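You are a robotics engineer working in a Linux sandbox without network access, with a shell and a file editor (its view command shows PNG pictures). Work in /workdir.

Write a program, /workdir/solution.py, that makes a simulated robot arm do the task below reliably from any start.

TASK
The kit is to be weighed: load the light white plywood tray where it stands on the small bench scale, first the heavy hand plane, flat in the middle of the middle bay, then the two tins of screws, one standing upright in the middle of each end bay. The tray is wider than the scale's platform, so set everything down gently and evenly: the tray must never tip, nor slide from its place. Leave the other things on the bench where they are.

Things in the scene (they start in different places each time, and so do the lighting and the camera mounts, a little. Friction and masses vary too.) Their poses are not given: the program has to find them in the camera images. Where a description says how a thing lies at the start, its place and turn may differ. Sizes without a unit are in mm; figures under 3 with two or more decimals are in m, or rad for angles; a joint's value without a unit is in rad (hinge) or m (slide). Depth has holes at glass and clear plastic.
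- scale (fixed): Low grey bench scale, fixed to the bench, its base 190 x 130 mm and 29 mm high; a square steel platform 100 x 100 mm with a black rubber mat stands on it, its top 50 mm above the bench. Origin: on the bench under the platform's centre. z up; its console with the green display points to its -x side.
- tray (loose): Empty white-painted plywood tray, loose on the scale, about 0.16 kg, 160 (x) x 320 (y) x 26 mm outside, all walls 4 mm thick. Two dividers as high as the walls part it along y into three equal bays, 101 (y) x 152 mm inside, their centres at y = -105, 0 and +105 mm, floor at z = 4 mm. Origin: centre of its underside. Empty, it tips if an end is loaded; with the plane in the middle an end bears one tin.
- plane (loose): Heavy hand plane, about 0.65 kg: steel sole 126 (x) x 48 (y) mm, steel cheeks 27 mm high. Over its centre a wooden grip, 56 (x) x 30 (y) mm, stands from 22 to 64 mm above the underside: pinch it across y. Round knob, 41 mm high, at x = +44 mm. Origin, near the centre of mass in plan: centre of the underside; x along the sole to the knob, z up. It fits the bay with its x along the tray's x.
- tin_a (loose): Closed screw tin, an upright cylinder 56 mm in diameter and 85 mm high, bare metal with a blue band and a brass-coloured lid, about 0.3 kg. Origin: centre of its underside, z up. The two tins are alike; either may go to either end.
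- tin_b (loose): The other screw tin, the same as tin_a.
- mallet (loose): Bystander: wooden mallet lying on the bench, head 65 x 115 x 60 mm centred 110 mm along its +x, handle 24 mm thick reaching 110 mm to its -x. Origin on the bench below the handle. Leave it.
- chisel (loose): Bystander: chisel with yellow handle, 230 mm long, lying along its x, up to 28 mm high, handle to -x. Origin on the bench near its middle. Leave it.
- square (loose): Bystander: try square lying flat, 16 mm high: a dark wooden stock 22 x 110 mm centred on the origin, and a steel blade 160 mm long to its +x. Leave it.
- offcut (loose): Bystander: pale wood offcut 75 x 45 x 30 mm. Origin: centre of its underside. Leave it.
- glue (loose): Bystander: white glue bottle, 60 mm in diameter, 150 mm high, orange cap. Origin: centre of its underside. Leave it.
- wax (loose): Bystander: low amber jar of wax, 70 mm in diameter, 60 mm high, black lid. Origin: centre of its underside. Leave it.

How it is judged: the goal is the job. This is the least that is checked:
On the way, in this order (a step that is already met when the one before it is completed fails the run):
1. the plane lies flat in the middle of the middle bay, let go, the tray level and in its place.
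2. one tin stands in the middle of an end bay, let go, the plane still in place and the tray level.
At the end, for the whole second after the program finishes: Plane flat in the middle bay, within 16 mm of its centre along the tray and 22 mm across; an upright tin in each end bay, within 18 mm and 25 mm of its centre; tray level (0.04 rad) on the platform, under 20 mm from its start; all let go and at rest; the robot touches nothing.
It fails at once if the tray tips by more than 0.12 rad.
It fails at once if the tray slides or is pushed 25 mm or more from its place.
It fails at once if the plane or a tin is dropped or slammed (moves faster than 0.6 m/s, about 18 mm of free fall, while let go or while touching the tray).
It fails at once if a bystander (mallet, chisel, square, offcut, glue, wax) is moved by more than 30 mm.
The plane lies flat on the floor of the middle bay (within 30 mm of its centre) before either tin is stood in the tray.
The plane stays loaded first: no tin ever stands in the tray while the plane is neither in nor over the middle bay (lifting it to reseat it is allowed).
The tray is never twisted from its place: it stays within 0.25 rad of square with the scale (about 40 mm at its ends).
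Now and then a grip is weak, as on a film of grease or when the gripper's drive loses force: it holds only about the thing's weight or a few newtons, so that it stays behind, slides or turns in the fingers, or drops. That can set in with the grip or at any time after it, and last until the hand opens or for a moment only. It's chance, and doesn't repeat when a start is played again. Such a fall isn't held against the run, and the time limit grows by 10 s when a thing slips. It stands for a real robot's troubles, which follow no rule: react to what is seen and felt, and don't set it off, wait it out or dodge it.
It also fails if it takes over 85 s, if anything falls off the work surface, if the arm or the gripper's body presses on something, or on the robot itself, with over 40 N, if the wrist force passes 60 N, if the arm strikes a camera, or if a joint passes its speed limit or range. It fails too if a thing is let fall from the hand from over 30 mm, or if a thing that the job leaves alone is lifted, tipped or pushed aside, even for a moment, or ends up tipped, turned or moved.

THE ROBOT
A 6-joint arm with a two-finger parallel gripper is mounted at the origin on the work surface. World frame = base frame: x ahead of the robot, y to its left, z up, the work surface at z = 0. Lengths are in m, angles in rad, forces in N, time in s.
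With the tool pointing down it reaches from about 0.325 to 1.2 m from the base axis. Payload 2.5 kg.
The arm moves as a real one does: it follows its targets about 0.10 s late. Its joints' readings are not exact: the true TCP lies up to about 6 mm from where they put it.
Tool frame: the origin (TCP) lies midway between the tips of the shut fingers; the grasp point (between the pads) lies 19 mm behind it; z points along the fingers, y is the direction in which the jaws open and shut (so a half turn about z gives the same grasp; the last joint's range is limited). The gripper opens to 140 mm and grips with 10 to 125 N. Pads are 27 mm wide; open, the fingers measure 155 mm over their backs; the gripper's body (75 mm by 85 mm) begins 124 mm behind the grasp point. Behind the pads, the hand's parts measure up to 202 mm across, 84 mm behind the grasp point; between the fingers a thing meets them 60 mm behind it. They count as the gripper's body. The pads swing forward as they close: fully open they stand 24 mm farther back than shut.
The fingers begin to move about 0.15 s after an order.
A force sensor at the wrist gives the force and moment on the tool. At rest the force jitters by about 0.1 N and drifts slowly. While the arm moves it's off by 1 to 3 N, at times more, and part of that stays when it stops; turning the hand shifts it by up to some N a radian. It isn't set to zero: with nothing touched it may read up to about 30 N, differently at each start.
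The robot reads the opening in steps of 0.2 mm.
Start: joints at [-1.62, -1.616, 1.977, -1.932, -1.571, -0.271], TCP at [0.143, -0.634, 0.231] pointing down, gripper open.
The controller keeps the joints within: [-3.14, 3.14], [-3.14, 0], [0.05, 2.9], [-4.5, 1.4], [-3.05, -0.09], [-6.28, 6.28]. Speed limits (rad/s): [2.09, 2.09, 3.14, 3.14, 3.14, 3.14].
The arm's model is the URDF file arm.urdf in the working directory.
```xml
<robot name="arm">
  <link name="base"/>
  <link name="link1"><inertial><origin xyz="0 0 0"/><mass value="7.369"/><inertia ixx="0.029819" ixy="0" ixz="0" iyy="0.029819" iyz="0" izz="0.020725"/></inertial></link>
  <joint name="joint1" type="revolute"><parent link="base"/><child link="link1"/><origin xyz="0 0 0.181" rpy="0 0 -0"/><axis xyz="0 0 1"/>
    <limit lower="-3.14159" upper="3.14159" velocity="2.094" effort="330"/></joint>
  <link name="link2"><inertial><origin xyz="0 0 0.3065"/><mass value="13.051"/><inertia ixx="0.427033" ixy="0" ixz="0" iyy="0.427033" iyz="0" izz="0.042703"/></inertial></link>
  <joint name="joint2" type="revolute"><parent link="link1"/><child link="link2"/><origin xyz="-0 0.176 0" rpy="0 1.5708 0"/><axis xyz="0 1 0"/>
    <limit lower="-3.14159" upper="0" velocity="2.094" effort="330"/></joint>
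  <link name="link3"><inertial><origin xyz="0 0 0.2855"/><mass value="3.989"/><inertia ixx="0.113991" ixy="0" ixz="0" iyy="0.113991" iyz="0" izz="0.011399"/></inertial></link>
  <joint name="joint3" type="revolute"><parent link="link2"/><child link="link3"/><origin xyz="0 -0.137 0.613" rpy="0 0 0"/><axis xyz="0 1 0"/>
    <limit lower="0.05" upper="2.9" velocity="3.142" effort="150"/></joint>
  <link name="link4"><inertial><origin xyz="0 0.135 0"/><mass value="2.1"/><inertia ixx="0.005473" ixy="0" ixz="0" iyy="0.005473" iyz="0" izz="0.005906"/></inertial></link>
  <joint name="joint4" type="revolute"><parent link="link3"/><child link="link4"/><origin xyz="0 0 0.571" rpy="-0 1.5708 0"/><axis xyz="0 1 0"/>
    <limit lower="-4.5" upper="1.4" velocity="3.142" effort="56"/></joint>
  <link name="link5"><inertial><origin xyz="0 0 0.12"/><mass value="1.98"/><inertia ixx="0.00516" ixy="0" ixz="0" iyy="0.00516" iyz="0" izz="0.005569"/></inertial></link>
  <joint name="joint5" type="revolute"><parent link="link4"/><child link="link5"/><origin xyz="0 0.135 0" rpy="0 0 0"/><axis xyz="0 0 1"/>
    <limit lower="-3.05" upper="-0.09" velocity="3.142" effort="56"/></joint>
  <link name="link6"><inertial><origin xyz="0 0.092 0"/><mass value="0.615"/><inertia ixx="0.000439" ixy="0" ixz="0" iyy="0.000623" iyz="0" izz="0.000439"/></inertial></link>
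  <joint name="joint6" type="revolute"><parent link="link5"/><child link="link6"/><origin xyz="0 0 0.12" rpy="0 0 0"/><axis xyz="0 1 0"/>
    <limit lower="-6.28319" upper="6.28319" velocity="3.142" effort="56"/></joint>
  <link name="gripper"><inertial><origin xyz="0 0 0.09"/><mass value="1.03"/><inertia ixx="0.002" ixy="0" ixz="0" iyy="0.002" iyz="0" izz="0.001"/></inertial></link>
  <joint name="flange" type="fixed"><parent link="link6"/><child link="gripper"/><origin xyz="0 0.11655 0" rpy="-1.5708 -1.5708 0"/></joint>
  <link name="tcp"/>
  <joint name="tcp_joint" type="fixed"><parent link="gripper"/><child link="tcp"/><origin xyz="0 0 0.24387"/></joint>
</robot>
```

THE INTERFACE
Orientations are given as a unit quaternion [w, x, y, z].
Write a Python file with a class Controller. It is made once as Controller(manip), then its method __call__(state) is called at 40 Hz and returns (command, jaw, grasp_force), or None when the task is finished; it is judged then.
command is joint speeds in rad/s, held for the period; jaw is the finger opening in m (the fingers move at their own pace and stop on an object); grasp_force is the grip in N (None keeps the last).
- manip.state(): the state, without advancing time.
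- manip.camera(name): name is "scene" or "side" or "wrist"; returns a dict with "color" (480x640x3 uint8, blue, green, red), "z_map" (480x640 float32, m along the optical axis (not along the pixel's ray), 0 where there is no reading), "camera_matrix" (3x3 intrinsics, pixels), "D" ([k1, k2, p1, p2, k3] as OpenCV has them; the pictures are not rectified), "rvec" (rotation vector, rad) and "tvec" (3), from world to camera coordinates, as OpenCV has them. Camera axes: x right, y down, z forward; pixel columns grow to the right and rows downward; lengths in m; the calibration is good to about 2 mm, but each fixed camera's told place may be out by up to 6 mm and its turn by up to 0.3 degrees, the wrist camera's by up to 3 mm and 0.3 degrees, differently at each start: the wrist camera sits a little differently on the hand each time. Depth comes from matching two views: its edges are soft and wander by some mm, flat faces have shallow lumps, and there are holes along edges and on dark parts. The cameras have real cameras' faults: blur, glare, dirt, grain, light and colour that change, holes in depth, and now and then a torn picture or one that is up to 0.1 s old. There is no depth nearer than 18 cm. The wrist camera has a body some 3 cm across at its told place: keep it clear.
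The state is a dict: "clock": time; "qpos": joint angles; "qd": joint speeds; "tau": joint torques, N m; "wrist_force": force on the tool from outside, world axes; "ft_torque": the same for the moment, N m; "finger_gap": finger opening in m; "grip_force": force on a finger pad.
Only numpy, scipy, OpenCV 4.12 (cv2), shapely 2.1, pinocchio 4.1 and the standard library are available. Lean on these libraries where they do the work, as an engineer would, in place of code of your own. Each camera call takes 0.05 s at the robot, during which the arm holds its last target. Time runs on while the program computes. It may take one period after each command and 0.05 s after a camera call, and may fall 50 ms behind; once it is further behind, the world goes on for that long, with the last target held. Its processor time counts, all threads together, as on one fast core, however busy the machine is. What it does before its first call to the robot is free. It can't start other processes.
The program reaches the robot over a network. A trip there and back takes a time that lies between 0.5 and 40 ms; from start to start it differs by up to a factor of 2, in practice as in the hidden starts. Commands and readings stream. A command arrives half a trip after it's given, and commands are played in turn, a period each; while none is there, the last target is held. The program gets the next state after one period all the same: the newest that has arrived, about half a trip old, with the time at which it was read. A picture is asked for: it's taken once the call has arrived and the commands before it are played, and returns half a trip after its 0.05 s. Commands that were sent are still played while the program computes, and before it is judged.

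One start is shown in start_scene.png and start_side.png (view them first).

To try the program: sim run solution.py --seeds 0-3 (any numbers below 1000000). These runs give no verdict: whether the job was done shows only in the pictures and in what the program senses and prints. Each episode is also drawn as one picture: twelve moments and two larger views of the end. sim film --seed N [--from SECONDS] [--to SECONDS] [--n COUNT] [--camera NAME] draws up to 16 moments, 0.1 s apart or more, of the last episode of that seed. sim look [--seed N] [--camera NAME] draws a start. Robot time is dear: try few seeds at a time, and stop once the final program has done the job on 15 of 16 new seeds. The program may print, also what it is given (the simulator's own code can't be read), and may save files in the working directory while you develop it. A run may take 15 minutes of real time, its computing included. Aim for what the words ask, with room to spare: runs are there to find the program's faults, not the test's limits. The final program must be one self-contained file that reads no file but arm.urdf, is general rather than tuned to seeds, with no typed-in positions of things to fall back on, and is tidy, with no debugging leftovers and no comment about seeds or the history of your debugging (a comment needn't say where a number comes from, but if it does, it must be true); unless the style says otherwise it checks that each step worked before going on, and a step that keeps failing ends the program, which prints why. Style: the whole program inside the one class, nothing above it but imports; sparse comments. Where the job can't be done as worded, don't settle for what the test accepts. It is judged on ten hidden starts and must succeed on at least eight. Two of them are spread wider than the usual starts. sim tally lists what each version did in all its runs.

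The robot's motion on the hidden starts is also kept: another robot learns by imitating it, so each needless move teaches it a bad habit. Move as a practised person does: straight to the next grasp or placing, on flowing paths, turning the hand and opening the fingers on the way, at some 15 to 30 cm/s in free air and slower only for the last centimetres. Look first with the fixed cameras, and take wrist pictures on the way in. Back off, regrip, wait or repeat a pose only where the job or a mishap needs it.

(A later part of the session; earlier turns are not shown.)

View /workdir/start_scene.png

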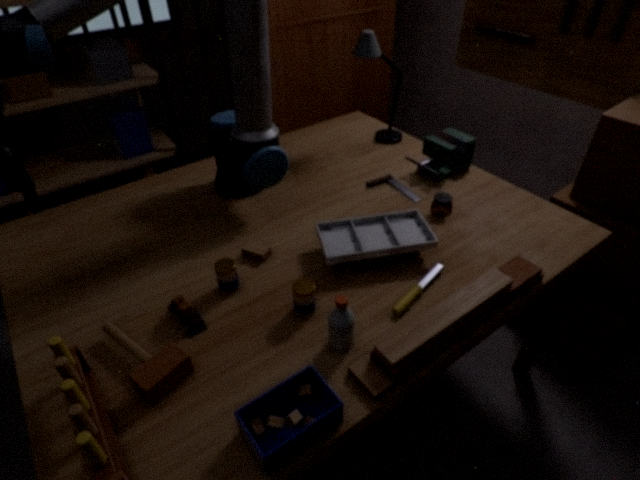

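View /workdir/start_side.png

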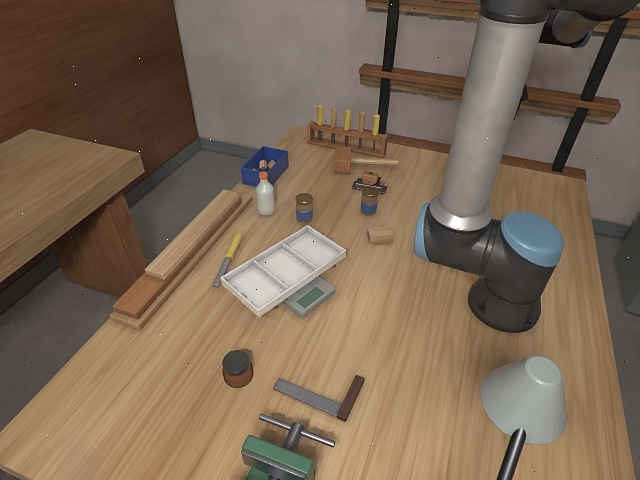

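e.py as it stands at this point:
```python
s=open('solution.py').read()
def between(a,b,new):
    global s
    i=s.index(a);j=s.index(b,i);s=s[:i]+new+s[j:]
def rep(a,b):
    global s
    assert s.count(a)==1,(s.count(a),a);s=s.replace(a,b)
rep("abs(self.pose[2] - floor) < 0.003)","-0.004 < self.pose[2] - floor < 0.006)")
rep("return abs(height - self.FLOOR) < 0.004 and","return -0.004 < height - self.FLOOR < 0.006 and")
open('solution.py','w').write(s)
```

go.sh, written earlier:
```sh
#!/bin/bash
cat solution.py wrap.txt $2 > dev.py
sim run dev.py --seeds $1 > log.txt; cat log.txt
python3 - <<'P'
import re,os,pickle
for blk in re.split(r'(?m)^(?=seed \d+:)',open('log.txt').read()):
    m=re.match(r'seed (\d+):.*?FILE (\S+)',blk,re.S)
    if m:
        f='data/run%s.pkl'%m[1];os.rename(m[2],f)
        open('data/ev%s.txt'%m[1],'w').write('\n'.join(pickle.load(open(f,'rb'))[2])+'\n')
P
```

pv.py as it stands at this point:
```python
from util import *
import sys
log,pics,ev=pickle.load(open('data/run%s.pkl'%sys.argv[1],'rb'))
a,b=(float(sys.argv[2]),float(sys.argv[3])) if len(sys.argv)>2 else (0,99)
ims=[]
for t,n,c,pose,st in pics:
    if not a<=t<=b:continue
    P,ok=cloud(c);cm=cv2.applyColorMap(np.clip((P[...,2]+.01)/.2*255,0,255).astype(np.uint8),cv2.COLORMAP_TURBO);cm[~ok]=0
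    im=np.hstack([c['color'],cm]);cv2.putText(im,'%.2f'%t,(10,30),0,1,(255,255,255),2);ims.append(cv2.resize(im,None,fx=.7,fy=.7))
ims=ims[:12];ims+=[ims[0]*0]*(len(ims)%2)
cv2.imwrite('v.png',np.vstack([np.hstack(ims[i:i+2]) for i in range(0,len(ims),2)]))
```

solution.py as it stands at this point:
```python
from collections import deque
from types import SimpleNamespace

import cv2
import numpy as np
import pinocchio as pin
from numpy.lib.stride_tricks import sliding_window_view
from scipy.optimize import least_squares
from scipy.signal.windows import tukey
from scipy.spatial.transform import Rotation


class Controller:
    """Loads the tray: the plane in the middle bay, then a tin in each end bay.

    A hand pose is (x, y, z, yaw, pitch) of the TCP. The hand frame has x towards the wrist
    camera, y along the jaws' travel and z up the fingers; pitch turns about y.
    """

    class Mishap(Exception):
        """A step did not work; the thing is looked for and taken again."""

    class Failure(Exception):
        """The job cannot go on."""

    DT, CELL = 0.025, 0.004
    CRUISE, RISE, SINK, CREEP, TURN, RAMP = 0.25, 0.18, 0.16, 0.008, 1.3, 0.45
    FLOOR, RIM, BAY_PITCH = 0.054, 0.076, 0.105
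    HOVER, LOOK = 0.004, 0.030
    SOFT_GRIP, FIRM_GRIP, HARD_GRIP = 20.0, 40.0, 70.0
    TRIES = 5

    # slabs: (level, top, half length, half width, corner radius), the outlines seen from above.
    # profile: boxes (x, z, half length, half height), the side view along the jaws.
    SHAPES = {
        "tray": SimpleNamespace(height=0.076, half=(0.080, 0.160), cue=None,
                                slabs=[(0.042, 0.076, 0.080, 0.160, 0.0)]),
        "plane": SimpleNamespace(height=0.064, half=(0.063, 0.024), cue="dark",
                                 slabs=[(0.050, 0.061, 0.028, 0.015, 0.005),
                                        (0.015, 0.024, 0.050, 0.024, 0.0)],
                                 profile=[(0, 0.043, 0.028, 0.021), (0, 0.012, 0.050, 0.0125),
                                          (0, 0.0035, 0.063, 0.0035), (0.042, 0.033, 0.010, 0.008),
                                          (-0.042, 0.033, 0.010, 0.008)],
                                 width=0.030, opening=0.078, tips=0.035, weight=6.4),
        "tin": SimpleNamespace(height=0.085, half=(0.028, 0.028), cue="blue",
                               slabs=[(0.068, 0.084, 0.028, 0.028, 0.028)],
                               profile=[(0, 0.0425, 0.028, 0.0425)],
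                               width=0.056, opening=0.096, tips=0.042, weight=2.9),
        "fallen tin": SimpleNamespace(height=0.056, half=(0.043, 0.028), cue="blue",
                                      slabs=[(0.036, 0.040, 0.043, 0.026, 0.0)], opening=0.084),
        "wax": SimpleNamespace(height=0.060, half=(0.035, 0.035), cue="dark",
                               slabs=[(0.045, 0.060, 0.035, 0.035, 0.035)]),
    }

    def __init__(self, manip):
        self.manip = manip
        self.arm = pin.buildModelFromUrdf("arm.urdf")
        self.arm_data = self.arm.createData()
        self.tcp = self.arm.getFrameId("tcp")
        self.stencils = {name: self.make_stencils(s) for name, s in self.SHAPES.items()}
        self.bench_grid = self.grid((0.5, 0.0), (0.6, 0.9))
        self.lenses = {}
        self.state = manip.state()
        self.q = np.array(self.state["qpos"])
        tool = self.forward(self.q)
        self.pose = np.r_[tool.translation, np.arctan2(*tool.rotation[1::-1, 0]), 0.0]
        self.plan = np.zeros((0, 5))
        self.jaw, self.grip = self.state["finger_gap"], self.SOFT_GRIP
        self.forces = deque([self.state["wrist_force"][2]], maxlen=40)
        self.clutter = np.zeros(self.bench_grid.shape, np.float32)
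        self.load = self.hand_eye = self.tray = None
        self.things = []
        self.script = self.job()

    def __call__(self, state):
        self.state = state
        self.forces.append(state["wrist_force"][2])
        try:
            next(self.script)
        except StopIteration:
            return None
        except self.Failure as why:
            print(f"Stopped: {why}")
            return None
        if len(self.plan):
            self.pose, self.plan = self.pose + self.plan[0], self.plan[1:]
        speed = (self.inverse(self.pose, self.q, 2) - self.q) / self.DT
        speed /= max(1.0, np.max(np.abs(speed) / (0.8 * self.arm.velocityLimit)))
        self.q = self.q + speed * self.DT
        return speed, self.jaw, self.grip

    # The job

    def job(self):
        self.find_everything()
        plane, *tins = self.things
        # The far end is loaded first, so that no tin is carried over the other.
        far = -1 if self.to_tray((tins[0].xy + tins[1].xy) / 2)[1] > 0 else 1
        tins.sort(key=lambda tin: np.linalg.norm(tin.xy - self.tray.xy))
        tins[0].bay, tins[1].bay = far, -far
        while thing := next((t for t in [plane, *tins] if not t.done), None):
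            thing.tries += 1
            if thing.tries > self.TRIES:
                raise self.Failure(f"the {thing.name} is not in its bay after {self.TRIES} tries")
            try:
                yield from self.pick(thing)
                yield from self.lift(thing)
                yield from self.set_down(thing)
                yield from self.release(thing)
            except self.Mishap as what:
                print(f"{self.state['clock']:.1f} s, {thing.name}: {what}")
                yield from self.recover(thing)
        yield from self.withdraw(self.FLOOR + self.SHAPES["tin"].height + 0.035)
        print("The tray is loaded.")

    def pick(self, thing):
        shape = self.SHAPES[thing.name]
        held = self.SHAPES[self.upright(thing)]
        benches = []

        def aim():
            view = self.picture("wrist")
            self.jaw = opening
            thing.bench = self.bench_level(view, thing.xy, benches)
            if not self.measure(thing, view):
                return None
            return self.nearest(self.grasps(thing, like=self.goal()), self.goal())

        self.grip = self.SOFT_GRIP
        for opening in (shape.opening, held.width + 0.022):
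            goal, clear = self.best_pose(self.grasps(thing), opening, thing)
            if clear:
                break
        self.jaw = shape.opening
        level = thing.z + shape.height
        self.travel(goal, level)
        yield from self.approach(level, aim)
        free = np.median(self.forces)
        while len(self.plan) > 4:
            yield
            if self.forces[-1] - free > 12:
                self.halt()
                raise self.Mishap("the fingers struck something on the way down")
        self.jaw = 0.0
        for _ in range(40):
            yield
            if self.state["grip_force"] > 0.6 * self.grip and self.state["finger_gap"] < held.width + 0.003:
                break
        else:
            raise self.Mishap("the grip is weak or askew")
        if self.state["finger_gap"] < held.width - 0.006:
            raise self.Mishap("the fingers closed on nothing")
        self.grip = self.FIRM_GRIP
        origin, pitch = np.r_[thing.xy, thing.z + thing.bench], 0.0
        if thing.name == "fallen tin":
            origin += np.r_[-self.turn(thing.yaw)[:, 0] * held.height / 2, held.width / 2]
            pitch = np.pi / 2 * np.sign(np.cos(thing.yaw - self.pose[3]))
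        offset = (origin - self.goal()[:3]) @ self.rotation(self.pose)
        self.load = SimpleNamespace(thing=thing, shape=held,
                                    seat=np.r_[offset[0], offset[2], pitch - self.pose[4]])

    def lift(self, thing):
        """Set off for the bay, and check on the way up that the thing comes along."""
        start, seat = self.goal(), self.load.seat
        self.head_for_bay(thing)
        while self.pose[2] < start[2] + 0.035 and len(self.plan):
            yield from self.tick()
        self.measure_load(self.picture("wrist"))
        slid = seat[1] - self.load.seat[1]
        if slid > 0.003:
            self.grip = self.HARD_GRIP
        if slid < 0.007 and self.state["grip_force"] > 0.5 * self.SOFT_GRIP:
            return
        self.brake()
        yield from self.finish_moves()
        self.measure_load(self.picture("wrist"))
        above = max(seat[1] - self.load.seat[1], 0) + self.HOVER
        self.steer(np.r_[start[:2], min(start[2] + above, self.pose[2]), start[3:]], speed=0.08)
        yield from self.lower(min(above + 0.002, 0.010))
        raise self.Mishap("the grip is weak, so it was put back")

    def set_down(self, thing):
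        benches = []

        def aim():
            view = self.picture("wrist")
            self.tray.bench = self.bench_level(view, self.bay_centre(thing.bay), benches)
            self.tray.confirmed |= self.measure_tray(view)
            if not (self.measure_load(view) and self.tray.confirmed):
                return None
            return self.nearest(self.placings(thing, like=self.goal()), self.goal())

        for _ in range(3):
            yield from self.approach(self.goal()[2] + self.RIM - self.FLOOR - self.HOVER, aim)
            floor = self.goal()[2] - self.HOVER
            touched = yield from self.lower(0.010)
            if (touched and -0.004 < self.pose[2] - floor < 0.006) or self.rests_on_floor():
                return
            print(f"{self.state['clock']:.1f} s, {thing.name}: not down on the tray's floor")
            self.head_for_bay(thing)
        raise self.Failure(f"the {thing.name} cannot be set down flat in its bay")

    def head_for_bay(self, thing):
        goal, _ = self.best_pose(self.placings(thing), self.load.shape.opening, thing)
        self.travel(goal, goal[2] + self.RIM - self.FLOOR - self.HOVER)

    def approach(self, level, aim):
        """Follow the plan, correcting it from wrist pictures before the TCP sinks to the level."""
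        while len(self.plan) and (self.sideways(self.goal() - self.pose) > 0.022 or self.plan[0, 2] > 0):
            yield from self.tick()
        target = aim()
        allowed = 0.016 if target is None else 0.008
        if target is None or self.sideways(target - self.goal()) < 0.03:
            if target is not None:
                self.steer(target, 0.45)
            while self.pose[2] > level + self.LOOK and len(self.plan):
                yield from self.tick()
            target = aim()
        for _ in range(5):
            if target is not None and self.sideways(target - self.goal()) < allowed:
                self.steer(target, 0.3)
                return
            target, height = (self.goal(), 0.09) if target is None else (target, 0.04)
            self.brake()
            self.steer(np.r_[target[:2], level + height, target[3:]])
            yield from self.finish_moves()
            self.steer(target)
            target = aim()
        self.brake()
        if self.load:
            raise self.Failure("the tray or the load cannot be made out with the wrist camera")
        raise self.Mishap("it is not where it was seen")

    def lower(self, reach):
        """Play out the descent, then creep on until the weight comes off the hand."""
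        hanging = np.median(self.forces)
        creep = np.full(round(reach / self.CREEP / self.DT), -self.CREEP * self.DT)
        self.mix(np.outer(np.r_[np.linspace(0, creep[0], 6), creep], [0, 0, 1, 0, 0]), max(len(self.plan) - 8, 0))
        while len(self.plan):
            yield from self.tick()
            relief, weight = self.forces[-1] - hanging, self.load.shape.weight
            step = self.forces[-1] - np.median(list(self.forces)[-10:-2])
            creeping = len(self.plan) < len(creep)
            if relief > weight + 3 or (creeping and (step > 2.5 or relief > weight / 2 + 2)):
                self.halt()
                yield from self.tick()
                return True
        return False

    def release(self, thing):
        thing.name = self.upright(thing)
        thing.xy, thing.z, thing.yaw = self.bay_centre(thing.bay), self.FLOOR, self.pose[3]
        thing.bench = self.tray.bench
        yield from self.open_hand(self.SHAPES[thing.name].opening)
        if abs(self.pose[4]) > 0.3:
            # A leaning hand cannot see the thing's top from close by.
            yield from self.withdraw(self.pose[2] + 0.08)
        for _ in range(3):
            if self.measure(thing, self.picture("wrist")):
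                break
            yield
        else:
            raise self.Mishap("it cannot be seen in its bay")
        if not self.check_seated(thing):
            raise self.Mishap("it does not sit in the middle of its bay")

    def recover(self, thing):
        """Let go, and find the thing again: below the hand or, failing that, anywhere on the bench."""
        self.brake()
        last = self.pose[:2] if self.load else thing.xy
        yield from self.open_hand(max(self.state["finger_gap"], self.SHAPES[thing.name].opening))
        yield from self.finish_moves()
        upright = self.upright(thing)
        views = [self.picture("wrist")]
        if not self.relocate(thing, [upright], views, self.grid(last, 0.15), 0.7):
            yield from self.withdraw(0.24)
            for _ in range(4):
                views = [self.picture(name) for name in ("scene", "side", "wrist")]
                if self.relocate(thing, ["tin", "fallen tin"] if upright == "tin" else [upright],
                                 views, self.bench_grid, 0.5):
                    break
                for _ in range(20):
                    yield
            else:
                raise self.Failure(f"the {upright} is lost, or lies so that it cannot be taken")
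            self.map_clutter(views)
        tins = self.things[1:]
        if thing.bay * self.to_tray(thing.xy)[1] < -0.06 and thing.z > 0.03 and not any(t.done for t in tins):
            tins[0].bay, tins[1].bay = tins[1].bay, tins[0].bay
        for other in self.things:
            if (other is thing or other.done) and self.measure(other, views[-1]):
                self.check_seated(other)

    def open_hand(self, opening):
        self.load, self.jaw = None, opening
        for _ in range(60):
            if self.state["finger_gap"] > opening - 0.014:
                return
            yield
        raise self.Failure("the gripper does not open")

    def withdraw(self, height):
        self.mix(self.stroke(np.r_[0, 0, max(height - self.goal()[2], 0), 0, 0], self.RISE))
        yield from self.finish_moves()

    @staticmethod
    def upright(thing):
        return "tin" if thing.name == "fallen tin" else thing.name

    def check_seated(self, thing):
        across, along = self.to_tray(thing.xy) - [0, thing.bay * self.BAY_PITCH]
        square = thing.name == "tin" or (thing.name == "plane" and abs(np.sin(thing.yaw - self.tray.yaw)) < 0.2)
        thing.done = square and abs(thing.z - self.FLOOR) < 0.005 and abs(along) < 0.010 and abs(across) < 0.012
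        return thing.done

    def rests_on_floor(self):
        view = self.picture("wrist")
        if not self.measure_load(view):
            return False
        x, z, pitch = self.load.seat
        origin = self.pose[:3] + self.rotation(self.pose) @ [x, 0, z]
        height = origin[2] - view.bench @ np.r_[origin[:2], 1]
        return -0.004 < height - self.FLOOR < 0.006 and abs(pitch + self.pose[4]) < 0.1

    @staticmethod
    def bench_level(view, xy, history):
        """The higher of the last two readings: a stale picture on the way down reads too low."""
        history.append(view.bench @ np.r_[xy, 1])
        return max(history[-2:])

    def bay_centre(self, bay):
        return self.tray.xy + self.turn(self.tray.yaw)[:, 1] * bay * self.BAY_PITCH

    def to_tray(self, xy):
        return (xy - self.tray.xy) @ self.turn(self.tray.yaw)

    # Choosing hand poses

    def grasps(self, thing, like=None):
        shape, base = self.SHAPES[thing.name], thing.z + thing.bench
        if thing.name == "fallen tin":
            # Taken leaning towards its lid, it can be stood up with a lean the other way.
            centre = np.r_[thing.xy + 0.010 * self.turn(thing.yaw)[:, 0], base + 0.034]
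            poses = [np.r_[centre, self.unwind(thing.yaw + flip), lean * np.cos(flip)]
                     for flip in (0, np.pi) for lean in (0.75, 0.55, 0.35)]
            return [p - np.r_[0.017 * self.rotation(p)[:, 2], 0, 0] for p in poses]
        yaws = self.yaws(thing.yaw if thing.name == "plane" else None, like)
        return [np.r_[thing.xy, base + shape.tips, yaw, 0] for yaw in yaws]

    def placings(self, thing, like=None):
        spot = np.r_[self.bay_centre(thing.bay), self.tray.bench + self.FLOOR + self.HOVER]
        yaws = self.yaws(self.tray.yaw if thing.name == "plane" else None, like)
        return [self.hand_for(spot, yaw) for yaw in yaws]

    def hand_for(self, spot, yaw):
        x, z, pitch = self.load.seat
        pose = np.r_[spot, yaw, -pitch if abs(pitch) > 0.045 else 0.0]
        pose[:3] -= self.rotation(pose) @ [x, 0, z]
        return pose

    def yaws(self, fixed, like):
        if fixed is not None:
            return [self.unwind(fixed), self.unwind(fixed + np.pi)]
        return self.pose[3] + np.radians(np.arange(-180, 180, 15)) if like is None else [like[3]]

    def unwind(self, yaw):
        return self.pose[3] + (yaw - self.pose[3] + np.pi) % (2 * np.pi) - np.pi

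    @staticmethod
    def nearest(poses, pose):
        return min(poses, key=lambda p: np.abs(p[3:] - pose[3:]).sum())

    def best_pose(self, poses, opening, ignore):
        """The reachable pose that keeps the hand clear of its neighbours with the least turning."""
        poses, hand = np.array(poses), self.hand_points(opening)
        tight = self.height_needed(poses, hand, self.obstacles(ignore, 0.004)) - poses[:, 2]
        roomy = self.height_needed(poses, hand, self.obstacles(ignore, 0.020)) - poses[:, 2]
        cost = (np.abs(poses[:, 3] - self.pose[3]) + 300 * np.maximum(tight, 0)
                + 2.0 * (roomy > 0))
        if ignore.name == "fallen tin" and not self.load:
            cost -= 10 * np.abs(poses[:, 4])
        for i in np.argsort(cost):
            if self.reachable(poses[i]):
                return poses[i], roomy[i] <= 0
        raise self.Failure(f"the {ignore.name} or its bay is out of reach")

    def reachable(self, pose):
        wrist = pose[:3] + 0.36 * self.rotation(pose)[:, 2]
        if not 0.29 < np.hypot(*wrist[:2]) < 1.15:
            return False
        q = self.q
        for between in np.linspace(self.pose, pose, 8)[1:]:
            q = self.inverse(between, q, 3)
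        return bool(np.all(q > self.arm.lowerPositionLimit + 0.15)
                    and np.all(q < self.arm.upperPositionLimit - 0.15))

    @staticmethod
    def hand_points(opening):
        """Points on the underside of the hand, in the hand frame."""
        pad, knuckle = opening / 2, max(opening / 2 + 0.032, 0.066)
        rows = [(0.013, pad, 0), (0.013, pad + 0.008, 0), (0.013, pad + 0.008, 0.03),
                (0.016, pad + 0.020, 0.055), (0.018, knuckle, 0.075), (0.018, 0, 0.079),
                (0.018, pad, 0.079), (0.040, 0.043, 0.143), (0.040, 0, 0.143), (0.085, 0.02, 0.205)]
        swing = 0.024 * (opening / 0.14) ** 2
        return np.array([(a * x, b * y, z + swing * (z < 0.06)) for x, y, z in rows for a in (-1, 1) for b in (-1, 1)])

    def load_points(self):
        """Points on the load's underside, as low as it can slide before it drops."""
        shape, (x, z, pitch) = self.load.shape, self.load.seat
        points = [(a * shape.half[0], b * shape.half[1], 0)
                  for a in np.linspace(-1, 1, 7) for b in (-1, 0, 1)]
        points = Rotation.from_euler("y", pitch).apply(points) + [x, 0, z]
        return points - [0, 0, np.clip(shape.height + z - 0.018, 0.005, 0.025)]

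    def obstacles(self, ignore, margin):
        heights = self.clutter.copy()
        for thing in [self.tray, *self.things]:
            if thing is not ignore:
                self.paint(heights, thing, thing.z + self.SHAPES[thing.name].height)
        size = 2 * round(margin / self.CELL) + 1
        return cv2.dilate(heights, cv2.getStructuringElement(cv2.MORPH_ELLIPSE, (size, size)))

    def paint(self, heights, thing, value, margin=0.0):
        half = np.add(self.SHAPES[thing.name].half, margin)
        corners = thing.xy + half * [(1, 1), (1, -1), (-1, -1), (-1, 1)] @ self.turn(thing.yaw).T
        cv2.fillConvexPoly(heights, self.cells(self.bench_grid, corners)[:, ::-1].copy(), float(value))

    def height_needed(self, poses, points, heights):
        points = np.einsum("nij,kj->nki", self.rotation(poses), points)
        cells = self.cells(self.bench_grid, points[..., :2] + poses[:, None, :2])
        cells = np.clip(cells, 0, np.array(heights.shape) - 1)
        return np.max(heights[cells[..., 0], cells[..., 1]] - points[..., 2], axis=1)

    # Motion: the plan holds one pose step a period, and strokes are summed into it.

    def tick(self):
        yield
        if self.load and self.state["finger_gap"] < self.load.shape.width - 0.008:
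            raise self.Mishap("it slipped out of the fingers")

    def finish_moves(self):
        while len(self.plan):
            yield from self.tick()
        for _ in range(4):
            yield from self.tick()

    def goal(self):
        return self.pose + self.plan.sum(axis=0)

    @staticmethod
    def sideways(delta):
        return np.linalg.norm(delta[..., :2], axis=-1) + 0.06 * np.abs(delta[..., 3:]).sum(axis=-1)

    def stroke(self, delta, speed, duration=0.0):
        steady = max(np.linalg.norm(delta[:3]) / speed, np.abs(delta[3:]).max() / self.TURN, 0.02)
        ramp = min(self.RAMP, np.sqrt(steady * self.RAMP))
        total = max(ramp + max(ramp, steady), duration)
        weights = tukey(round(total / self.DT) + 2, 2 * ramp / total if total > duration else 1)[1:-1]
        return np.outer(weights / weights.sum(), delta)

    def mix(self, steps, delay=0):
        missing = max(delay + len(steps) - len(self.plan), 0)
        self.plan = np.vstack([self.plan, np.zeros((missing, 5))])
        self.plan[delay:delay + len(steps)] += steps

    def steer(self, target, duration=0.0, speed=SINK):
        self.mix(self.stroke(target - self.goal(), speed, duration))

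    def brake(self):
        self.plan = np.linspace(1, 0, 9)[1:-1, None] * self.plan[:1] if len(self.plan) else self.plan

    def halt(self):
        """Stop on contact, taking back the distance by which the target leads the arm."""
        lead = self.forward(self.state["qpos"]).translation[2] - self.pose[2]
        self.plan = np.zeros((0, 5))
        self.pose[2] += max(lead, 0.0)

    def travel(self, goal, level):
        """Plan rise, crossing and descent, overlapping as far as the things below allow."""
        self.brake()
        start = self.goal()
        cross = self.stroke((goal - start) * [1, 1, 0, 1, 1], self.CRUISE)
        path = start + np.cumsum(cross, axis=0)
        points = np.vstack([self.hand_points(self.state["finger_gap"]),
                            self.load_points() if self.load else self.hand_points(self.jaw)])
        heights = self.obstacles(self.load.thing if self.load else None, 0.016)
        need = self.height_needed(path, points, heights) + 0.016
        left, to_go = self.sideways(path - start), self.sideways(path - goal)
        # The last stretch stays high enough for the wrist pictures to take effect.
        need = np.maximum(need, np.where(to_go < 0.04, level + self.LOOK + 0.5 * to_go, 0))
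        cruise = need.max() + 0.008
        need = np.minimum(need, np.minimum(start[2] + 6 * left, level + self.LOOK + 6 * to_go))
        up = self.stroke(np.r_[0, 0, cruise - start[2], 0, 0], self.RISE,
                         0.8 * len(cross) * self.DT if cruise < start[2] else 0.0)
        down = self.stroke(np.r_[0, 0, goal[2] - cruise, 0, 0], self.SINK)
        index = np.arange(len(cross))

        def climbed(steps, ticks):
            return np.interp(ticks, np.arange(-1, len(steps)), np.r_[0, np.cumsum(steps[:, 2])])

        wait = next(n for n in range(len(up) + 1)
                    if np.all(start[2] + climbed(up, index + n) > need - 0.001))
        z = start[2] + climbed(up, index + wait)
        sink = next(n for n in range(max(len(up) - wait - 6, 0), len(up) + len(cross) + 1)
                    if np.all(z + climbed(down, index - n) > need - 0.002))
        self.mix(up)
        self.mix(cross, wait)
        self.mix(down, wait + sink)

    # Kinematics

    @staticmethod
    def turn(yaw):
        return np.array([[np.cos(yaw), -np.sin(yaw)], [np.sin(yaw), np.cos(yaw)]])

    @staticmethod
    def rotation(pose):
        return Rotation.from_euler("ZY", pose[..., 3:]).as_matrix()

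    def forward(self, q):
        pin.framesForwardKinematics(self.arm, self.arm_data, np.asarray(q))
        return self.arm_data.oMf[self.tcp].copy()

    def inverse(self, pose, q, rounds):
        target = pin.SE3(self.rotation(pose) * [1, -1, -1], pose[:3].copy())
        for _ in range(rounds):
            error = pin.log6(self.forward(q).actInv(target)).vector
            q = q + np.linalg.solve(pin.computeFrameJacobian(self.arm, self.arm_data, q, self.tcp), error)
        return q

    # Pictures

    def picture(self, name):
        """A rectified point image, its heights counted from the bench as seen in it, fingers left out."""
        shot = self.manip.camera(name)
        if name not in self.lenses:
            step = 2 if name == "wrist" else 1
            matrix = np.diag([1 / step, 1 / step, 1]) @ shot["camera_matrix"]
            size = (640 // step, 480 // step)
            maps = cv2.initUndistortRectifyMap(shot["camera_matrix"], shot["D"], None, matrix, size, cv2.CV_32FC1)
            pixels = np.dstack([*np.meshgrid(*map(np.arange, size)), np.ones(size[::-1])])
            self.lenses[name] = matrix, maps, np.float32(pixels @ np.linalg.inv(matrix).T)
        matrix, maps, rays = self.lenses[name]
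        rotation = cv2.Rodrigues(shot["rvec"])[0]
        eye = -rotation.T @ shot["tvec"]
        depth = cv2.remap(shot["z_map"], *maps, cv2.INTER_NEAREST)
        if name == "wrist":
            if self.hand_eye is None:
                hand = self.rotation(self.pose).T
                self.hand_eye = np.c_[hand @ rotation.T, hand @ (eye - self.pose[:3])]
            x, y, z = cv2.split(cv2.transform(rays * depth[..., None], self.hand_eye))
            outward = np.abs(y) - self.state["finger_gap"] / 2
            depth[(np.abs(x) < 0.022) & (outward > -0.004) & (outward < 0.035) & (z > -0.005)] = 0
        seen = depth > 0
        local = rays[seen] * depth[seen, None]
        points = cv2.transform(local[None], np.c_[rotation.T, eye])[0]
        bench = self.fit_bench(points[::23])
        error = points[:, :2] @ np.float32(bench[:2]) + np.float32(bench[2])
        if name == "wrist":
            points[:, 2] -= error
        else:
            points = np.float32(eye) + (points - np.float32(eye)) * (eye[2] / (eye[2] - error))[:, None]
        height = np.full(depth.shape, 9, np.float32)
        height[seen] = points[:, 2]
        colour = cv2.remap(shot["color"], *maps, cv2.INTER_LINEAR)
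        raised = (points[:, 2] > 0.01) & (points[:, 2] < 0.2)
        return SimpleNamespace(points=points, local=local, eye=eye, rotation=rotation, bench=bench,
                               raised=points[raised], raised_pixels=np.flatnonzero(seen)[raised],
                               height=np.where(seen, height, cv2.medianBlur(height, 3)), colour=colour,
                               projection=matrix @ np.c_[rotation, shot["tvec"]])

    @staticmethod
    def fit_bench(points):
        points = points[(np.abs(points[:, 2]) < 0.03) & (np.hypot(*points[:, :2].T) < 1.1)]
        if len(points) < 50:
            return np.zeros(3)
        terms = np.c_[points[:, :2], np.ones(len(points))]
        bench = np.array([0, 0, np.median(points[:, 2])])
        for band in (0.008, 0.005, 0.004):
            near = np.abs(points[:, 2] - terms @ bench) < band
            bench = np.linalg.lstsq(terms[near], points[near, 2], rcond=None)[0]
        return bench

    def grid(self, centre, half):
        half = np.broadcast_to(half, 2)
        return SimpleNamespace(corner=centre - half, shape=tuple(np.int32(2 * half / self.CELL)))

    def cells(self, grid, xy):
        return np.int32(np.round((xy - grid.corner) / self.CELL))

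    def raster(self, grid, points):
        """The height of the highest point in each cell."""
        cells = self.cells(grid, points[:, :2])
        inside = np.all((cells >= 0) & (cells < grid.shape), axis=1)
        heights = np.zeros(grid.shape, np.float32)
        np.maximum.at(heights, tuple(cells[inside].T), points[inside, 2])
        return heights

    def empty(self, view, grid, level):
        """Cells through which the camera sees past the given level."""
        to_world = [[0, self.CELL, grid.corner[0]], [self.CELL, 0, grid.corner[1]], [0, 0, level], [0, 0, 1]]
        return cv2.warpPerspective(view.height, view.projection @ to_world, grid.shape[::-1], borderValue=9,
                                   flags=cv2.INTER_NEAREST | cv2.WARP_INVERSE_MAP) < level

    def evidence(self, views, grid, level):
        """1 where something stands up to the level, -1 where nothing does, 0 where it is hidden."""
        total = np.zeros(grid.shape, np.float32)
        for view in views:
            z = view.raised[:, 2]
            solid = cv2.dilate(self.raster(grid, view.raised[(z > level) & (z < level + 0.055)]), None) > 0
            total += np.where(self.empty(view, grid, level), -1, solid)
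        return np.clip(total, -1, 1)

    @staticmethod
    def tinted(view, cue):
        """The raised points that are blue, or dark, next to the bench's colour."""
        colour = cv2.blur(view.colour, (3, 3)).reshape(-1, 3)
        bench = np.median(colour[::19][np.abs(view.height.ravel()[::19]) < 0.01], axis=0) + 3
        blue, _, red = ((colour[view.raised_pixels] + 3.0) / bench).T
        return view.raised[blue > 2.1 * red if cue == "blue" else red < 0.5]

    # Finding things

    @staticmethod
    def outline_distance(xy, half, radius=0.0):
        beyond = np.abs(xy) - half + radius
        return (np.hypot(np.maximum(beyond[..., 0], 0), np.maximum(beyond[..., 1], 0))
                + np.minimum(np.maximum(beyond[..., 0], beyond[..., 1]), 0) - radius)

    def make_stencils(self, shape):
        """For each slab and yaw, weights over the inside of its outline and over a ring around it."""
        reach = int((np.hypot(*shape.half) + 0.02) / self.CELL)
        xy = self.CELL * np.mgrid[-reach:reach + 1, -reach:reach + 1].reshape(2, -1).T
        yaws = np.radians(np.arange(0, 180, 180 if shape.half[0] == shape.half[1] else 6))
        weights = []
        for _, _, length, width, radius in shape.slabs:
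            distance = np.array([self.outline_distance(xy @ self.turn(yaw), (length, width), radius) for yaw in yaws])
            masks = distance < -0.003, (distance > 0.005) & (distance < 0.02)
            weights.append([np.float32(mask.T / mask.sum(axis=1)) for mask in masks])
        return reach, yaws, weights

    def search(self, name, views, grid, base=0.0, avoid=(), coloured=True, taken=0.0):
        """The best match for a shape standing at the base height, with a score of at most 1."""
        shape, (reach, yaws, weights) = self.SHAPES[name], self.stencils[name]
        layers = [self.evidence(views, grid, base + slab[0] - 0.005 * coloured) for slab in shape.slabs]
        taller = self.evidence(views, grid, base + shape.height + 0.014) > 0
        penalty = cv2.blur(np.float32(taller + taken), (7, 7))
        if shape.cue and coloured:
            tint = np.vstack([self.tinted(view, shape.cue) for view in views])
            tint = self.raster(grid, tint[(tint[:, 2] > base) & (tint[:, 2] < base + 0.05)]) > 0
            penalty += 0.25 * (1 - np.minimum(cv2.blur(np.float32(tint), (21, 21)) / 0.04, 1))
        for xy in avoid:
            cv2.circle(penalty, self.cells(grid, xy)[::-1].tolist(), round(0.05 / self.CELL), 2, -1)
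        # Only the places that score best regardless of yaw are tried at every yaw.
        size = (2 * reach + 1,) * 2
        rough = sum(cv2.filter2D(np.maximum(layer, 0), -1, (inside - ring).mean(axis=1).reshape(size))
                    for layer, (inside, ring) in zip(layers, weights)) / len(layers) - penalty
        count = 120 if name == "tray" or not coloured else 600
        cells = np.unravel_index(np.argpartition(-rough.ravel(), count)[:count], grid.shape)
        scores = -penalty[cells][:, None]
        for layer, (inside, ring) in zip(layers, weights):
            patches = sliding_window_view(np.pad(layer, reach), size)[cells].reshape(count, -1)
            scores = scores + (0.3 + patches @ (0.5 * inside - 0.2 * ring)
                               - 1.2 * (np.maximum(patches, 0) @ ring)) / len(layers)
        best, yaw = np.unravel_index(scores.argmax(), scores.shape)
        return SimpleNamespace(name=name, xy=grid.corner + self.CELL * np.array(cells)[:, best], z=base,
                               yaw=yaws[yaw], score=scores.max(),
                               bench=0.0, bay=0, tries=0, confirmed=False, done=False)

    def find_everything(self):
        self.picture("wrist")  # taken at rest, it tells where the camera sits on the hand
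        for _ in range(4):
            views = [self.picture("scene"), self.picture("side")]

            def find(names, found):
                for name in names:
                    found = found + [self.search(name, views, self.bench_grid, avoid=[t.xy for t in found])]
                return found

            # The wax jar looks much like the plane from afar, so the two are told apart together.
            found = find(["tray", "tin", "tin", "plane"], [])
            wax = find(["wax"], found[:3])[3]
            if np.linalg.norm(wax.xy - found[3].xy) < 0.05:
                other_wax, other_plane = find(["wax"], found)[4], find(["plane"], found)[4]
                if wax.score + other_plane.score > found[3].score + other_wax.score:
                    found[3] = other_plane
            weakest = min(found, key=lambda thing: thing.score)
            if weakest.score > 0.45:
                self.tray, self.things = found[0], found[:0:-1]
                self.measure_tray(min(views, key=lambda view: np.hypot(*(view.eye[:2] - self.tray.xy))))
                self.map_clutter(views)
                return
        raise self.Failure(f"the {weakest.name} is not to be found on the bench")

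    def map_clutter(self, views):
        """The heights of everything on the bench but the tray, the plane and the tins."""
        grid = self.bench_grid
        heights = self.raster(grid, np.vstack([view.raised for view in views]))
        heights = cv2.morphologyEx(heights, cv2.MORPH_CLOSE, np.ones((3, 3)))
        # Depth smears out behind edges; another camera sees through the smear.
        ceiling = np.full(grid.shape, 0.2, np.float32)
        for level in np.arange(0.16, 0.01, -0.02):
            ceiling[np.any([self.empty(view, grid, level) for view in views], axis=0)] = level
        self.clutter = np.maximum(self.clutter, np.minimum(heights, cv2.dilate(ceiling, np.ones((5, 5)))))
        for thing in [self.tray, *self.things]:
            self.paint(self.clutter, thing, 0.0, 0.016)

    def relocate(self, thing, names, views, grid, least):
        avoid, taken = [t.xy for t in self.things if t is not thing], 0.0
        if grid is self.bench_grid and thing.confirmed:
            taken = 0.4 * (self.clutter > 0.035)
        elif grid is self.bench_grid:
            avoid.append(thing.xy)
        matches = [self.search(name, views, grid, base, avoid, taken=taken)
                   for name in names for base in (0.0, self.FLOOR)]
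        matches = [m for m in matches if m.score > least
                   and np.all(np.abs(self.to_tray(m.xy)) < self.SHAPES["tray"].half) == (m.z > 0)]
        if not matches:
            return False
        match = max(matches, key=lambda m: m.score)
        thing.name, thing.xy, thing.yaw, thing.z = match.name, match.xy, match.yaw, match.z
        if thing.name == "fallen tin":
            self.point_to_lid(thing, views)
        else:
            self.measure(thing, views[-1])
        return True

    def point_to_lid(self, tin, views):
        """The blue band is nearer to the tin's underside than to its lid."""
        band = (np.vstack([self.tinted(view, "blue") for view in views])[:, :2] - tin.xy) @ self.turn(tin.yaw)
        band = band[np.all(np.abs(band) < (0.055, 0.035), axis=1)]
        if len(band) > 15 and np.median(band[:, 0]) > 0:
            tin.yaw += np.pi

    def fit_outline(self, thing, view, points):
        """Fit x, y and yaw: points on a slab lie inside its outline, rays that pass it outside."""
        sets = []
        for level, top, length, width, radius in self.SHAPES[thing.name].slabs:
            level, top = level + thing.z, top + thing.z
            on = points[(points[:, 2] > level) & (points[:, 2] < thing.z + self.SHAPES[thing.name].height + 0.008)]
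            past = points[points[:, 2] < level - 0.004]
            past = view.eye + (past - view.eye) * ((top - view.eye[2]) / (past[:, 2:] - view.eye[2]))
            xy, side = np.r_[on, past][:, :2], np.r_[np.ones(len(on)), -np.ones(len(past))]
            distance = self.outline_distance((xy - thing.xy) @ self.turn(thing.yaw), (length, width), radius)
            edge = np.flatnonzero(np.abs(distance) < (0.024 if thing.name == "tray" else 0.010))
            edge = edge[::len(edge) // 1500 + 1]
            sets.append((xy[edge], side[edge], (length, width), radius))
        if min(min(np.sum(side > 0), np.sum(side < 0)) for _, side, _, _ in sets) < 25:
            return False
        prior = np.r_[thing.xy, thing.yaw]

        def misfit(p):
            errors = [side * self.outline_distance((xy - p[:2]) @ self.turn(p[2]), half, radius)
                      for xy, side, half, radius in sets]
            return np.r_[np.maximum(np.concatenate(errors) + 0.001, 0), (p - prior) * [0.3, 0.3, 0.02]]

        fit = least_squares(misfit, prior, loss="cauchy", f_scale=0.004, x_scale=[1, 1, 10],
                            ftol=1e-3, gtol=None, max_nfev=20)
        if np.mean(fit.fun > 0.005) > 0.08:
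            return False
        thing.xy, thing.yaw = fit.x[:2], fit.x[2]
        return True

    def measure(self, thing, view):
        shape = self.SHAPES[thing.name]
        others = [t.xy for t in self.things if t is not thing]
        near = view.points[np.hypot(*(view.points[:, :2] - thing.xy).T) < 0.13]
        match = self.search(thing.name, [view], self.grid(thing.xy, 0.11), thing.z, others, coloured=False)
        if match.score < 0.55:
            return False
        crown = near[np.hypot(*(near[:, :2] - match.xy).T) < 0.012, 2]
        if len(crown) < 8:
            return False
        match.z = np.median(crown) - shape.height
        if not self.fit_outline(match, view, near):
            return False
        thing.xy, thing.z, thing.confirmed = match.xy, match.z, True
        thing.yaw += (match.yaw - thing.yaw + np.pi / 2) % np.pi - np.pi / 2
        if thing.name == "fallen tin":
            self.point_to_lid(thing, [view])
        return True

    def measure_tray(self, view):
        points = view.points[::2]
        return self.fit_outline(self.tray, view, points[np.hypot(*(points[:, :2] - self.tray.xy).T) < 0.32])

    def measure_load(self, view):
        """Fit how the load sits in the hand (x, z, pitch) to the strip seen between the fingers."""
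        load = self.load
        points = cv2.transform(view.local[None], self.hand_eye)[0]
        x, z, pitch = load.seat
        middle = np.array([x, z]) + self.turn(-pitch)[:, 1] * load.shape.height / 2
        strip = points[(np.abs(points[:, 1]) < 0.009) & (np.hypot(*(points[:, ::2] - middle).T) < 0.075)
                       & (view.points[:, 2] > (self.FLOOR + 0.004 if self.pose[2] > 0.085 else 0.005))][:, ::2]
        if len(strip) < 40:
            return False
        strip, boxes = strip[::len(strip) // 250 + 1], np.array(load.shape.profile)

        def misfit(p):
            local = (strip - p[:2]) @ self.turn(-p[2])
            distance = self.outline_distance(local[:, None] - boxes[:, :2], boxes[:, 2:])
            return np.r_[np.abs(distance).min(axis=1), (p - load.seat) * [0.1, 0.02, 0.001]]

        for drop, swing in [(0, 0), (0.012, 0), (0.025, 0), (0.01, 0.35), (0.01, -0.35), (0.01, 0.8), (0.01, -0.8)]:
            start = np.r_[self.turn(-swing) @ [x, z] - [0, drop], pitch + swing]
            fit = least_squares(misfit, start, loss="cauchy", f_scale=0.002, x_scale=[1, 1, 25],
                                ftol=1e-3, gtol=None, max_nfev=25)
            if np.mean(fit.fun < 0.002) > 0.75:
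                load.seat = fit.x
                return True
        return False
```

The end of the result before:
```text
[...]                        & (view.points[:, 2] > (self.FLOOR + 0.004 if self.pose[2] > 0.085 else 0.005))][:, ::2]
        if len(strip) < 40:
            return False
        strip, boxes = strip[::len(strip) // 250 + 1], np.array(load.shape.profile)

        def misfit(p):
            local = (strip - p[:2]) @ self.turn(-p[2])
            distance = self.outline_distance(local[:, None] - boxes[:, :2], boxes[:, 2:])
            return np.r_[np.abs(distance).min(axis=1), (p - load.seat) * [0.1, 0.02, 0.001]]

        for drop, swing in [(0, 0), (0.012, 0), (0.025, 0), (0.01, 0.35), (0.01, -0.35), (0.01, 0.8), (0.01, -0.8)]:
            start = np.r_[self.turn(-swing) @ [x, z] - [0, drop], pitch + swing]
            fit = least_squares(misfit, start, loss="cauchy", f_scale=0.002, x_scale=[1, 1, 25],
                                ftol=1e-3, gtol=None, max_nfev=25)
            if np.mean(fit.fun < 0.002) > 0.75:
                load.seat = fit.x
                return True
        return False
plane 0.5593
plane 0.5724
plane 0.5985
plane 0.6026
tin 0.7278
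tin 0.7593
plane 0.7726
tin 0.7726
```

```bash
cd /workdir; cat ed2.py - > e.py <<'E'
rep("eye=eye, rotation=rotation, bench=bench","eye=eye, bench=bench")
rep("for _ in range(40):","for _ in range(30):")
rep('''abs(across) < 0.012
''','''abs(across) < 0.012
        if thing.done:
            print(f"{self.state['clock']:.1f} s, {thing.name}: seated {1000 * np.hypot(across, along):.0f} mm off centre")
''')
rep('''        return np.array([(a * x, b * y, z + swing * (z < 0.06)) for x, y, z in rows for a in (-1, 1) for b in (-1, 1)])''','''        return np.array([(a * x, b * y, z + swing * (z < 0.06))
                         for x, y, z in rows for a in (-1, 1) for b in (-1, 1)])''')
rep('''        cost = (np.abs(poses[:, 3] - self.pose[3]) + 300 * np.maximum(tight, 0)
                + 2.0 * (roomy > 0))''','''        cost = np.abs(poses[:, 3] - self.pose[3]) + 300 * np.maximum(tight, 0) + 2.0 * (roomy > 0)''')
open('solution.py','w').write(s)
E
python3 e.py; ./go.sh 16-23 | grep -v -E "FILE|drawn|printed"; cat > sumry.py <<'E'
import sys,pickle,re,numpy as np
for s in sys.argv[1:]:
    log,pics,ev=pickle.load(open('data/run%s.pkl'%s,'rb'))
    print('==',s,'n pics',len(pics),'lower',[e.split()[-1] for e in ev if 'LOWER' in e],'false',[e[:30] for e in ev if 'False' in e])
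    print('  init scores',[e.split()[2]+e.split()[-1][:4] for e in ev if e.startswith('0.00') and 'search' in e],'min wrist',min(float(e.split()[-1]) for e in ev if 'search' in e and not e.startswith('0.00')))
    print('  seat z',[re.search(r'\[(.*)\]',e)[1].split()[1] for e in ev if ' load ' in e])
    print('  moved',[round(float(np.hypot(*map(float,re.search(r'moved \[(.*?)\]',e)[1].split()))),1) for e in ev if 'moved' in e])
    print('  bench',[round(float(e.split()[-1])*1000,1) for e in ev if 'moved' in e])
    print('  weak',[round(l['clock'],2) for i,l in enumerate(log) if i>8 and all(x['jaw']==0 and x['grip']>30 for x in log[i-8:i+1]) and l['grip_force']<30])
E
python3 sumry.py 16 17 18 19 20 21 22 23; sim tally | tail -2
```

```text
seed 16: ran (23.56 s, 0.14 s of it while the program computed)
  peaks (forces smoothed over 0.04 s; joint_speed as a share of its limit): {'wrist_N': 8.37, 'joint_speed': 0.46}
    7.1 s, plane: seated 3 mm off centre
    14.2 s, tin: seated 0 mm off centre
    21.2 s, tin: seated 1 mm off centre
    The tray is loaded.
seed 17: ran (27.07 s, 0.17 s of it while the program computed)
  peaks (forces smoothed over 0.04 s; joint_speed as a share of its limit): {'wrist_N': 8.21, 'joint_speed': 0.32}
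    7.9 s, plane: seated 2 mm off centre
    16.2 s, tin: seated 1 mm off centre
    24.7 s, tin: seated 1 mm off centre
    The tray is loaded.
seed 18: ran (26.17 s, 0.23 s of it while the program computed)
  peaks (forces smoothed over 0.04 s; joint_speed as a share of its limit): {'wrist_N': 8.91, 'joint_speed': 0.22}
    8.2 s, plane: seated 2 mm off centre
    15.6 s, tin: seated 2 mm off centre
    23.9 s, tin: seated 2 mm off centre
    The tray is loaded.
seed 19: ran (26.41 s, 0.37 s of it while the program computed)
  peaks (forces smoothed over 0.04 s; joint_speed as a share of its limit): {'wrist_N': 11.72, 'joint_speed': 0.25}
    8.1 s, plane: seated 2 mm off centre
    15.4 s, tin: seated 2 mm off centre
    24.1 s, tin: seated 2 mm off centre
    The tray is loaded.
seed 20: ran (25.49 s, 0.1 s of it while the program computed)
  peaks (forces smoothed over 0.04 s; joint_speed as a share of its limit): {'wrist_N': 8.77, 'joint_speed': 0.26}
    7.4 s, plane: seated 2 mm off centre
    14.6 s, tin: seated 2 mm off centre
    23.2 s, tin: seated 3 mm off centre
    The tray is loaded.
seed 21: ran (33.91 s, 0.42 s of it while the program computed)
  peaks (forces smoothed over 0.04 s; joint_speed as a share of its limit): {'wrist_N': 8.65, 'joint_speed': 0.25}
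    7.7 s, plane: seated 3 mm off centre
    13.5 s, tin: the grip is weak, so it was put back
    22.4 s, tin: seated 2 mm off centre
    31.5 s, tin: seated 2 mm off centre
    The tray is loaded.
seed 22: ran (28.57 s, 0.14 s of it while the program computed)
  peaks (forces smoothed over 0.04 s; joint_speed as a share of its limit): {'wrist_N': 12.39, 'joint_speed': 0.34}
    8.0 s, plane: seated 1 mm off centre
    17.1 s, tin: seated 1 mm off centre
    26.2 s, tin: seated 1 mm off centre
    The tray is loaded.
seed 23: ran (28.14 s, 0.2 s of it while the program computed)
  peaks (forces smoothed over 0.04 s; joint_speed as a share of its limit): {'wrist_N': 8.89, 'joint_speed': 0.28}
    7.9 s, plane: seated 3 mm off centre
    16.6 s, tin: seated 2 mm off centre
    25.8 s, tin: seated 2 mm off centre
    The tray is loaded.
8 run
== 16 n pics 21 lower ['2.8341', '1.7985', '1.6411'] false []
  init scores ['tray0.63', 'tin0.83', 'tin0.79', 'plane0.79', 'wax0.82'] min wrist 0.7749
  seat z ['-0.0351', '-0.0351', '-0.0351', '-0.0416', '-0.0416', '-0.0418', '-0.0417', '-0.0417', '-0.0415']
  moved [24.4, 9.8, 2.1, 6.0, 1.5, 2.7, 10.3, 0.4, 1.7, 1.1, 0.5, 8.6, 0.6, 4.1, 0.8, 0.7]
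  bench [-1.9, -2.9, -3.3, -3.8, -3.7, -3.3, -3.9, -3.7, -4.4, -4.0, -3.3, -4.1, -3.7, -2.9, -3.3, -3.3]
  weak []
== 17 n pics 21 lower ['1.5273', '1.4636', '1.0297'] false []
  init scores ['tray0.75', 'tin0.88', 'tin0.76', 'plane0.81', 'wax0.79'] min wrist 0.8009
  seat z ['-0.0352', '-0.0352', '-0.0352', '-0.042', '-0.042', '-0.042', '-0.0419', '-0.0419', '-0.042']
  moved [14.1, 8.6, 0.7, 9.8, 1.0, 2.0, 14.6, 0.4, 0.9, 1.6, 0.9, 7.6, 1.0, 5.8, 3.1, 0.5]
  bench [4.4, -1.5, -1.7, -1.5, -1.8, -1.6, -1.9, -1.7, -2.7, -2.6, -1.7, -2.3, -1.8, -0.8, -0.9, -1.6]
  weak []
== 18 n pics 21 lower ['-0.0709', '-0.1491', '-0.5571'] false []
  init scores ['tray0.75', 'tin0.93', 'tin0.82', 'plane0.84', 'wax0.85'] min wrist 0.7235
  seat z ['-0.0356', '-0.0357', '-0.0356', '-0.0424', '-0.0423', '-0.0424', '-0.0425', '-0.0425', '-0.0425']
  moved [13.9, 4.8, 0.5, 7.3, 0.7, 1.9, 4.8, 0.6, 1.4, 1.6, 2.0, 2.6, 1.0, 3.2, 1.1, 2.1]
  bench [-2.6, 0.4, 0.0, 0.5, 0.2, 0.2, -0.1, 0.1, 0.2, 0.1, 0.1, -0.3, 0.1, 1.2, 0.7, 0.2]
  weak []
== 19 n pics 21 lower ['0.2406', '-0.1737', '0.0425'] false []
  init scores ['tray0.74', 'tin0.77', 'tin0.72', 'plane0.67', 'wax0.68'] min wrist 0.7918
  seat z ['-0.0358', '-0.0357', '-0.0354', '-0.0426', '-0.0427', '-0.0427', '-0.0437', '-0.0437', '-0.0437']
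  moved [10.1, 12.8, 0.6, 14.6, 0.6, 1.7, 8.3, 1.2, 1.7, 1.0, 1.8, 5.8, 1.0, 4.2, 0.5, 1.6]
  bench [2.5, -1.7, -2.0, -1.3, -1.7, -1.9, -1.9, -1.9, -2.1, -2.3, -1.9, -2.1, -1.9, -0.7, -0.9, -1.9]
  weak []
== 20 n pics 21 lower ['-0.016', '0.2699', '0.0701'] false []
  init scores ['tray0.71', 'tin0.83', 'tin0.79', 'plane0.86', 'wax0.83'] min wrist 0.7865
  seat z ['-0.0357', '-0.0356', '-0.0357', '-0.0423', '-0.0424', '-0.0424', '-0.0424', '-0.0425', '-0.0424']
  moved [8.8, 10.1, 0.5, 13.7, 0.6, 2.0, 11.7, 1.3, 1.1, 0.5, 2.0, 8.9, 1.0, 2.9, 1.3, 2.6]
  bench [1.2, -0.6, -1.1, -0.4, -0.9, -0.9, -1.0, -0.9, -1.3, -1.5, -1.0, -1.5, -1.1, 0.5, 0.0, -1.0]
  weak []
== 21 n pics 29 lower ['1.535', '0.5978', '1.6063', '1.6214'] false ['15.55 measure plane False [0.6', '15.55 SEATED tin False [-42.14']
  init scores ['tray0.75', 'tin0.86', 'tin0.86', 'plane0.83', 'wax0.75'] min wrist 0.0648
  seat z ['-0.035', '-0.0349', '-0.0349', '-0.0516', '-0.052', '-0.0419', '-0.0419', '-0.0419', '-0.0419', '-0.0419', '-0.0419']
  moved [4.9, 9.3, 0.7, 4.9, 0.6, 2.6, 8.8, 0.4, 3.0, 0.0, 0.0, 0.5, 1.2, 1.6, 1.4, 2.0, 9.4, 0.6, 3.1, 0.6, 1.7]
  bench [-6.9, -3.3, -3.5, -4.0, -3.9, -3.4, -4.0, -3.8, -4.3, -1.2, -4.3, -4.3, -3.7, -4.1, -3.8, -3.5, -4.0, -3.7, -3.7, -3.7, -3.4]
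  weak []
== 22 n pics 21 lower ['-0.8505', '-0.9996', '-0.6926'] false []
  init scores ['tray0.76', 'tin0.87', 'tin0.56', 'plane0.82', 'wax0.71'] min wrist 0.7358
  seat z ['-0.036', '-0.0359', '-0.0361', '-0.0428', '-0.0428', '-0.0429', '-0.0428', '-0.0429', '-0.0429']
  moved [14.0, 6.0, 1.4, 5.7, 0.8, 1.4, 5.4, 0.5, 1.6, 1.1, 0.9, 7.4, 0.8, 2.4, 0.2, 0.9]
  bench [-1.7, -1.5, -1.8, -1.1, -1.5, -1.9, -2.1, -1.8, -1.7, -2.0, -1.8, -1.7, -1.6, -0.4, -0.7, -1.8]
  weak []
== 23 n pics 21 lower ['0.6044', '0.408', '0.4546'] false []
  init scores ['tray0.77', 'tin0.85', 'tin0.74', 'plane0.83', 'wax0.78'] min wrist 0.7853
  seat z ['-0.0355', '-0.0351', '-0.0352', '-0.0423', '-0.0424', '-0.0423', '-0.0422', '-0.0421', '-0.0422']
  moved [8.5, 6.4, 0.6, 4.4, 0.4, 3.0, 9.8, 1.3, 1.4, 1.5, 2.4, 4.7, 0.8, 3.4, 0.7, 2.3]
  bench [-1.6, 0.1, -0.2, -0.0, -0.0, -0.2, -0.0, -0.0, -0.4, -0.1, -0.2, -0.5, -0.2, 0.3, 0.1, -0.1]
  weak []
version 10, dev.py: 8 runs, on seeds 16-23; peak wrist force 12 N, highest fall 0 mm, largest shift of a thing to be left alone 0 mm
The program as it stands hasn't run.
```

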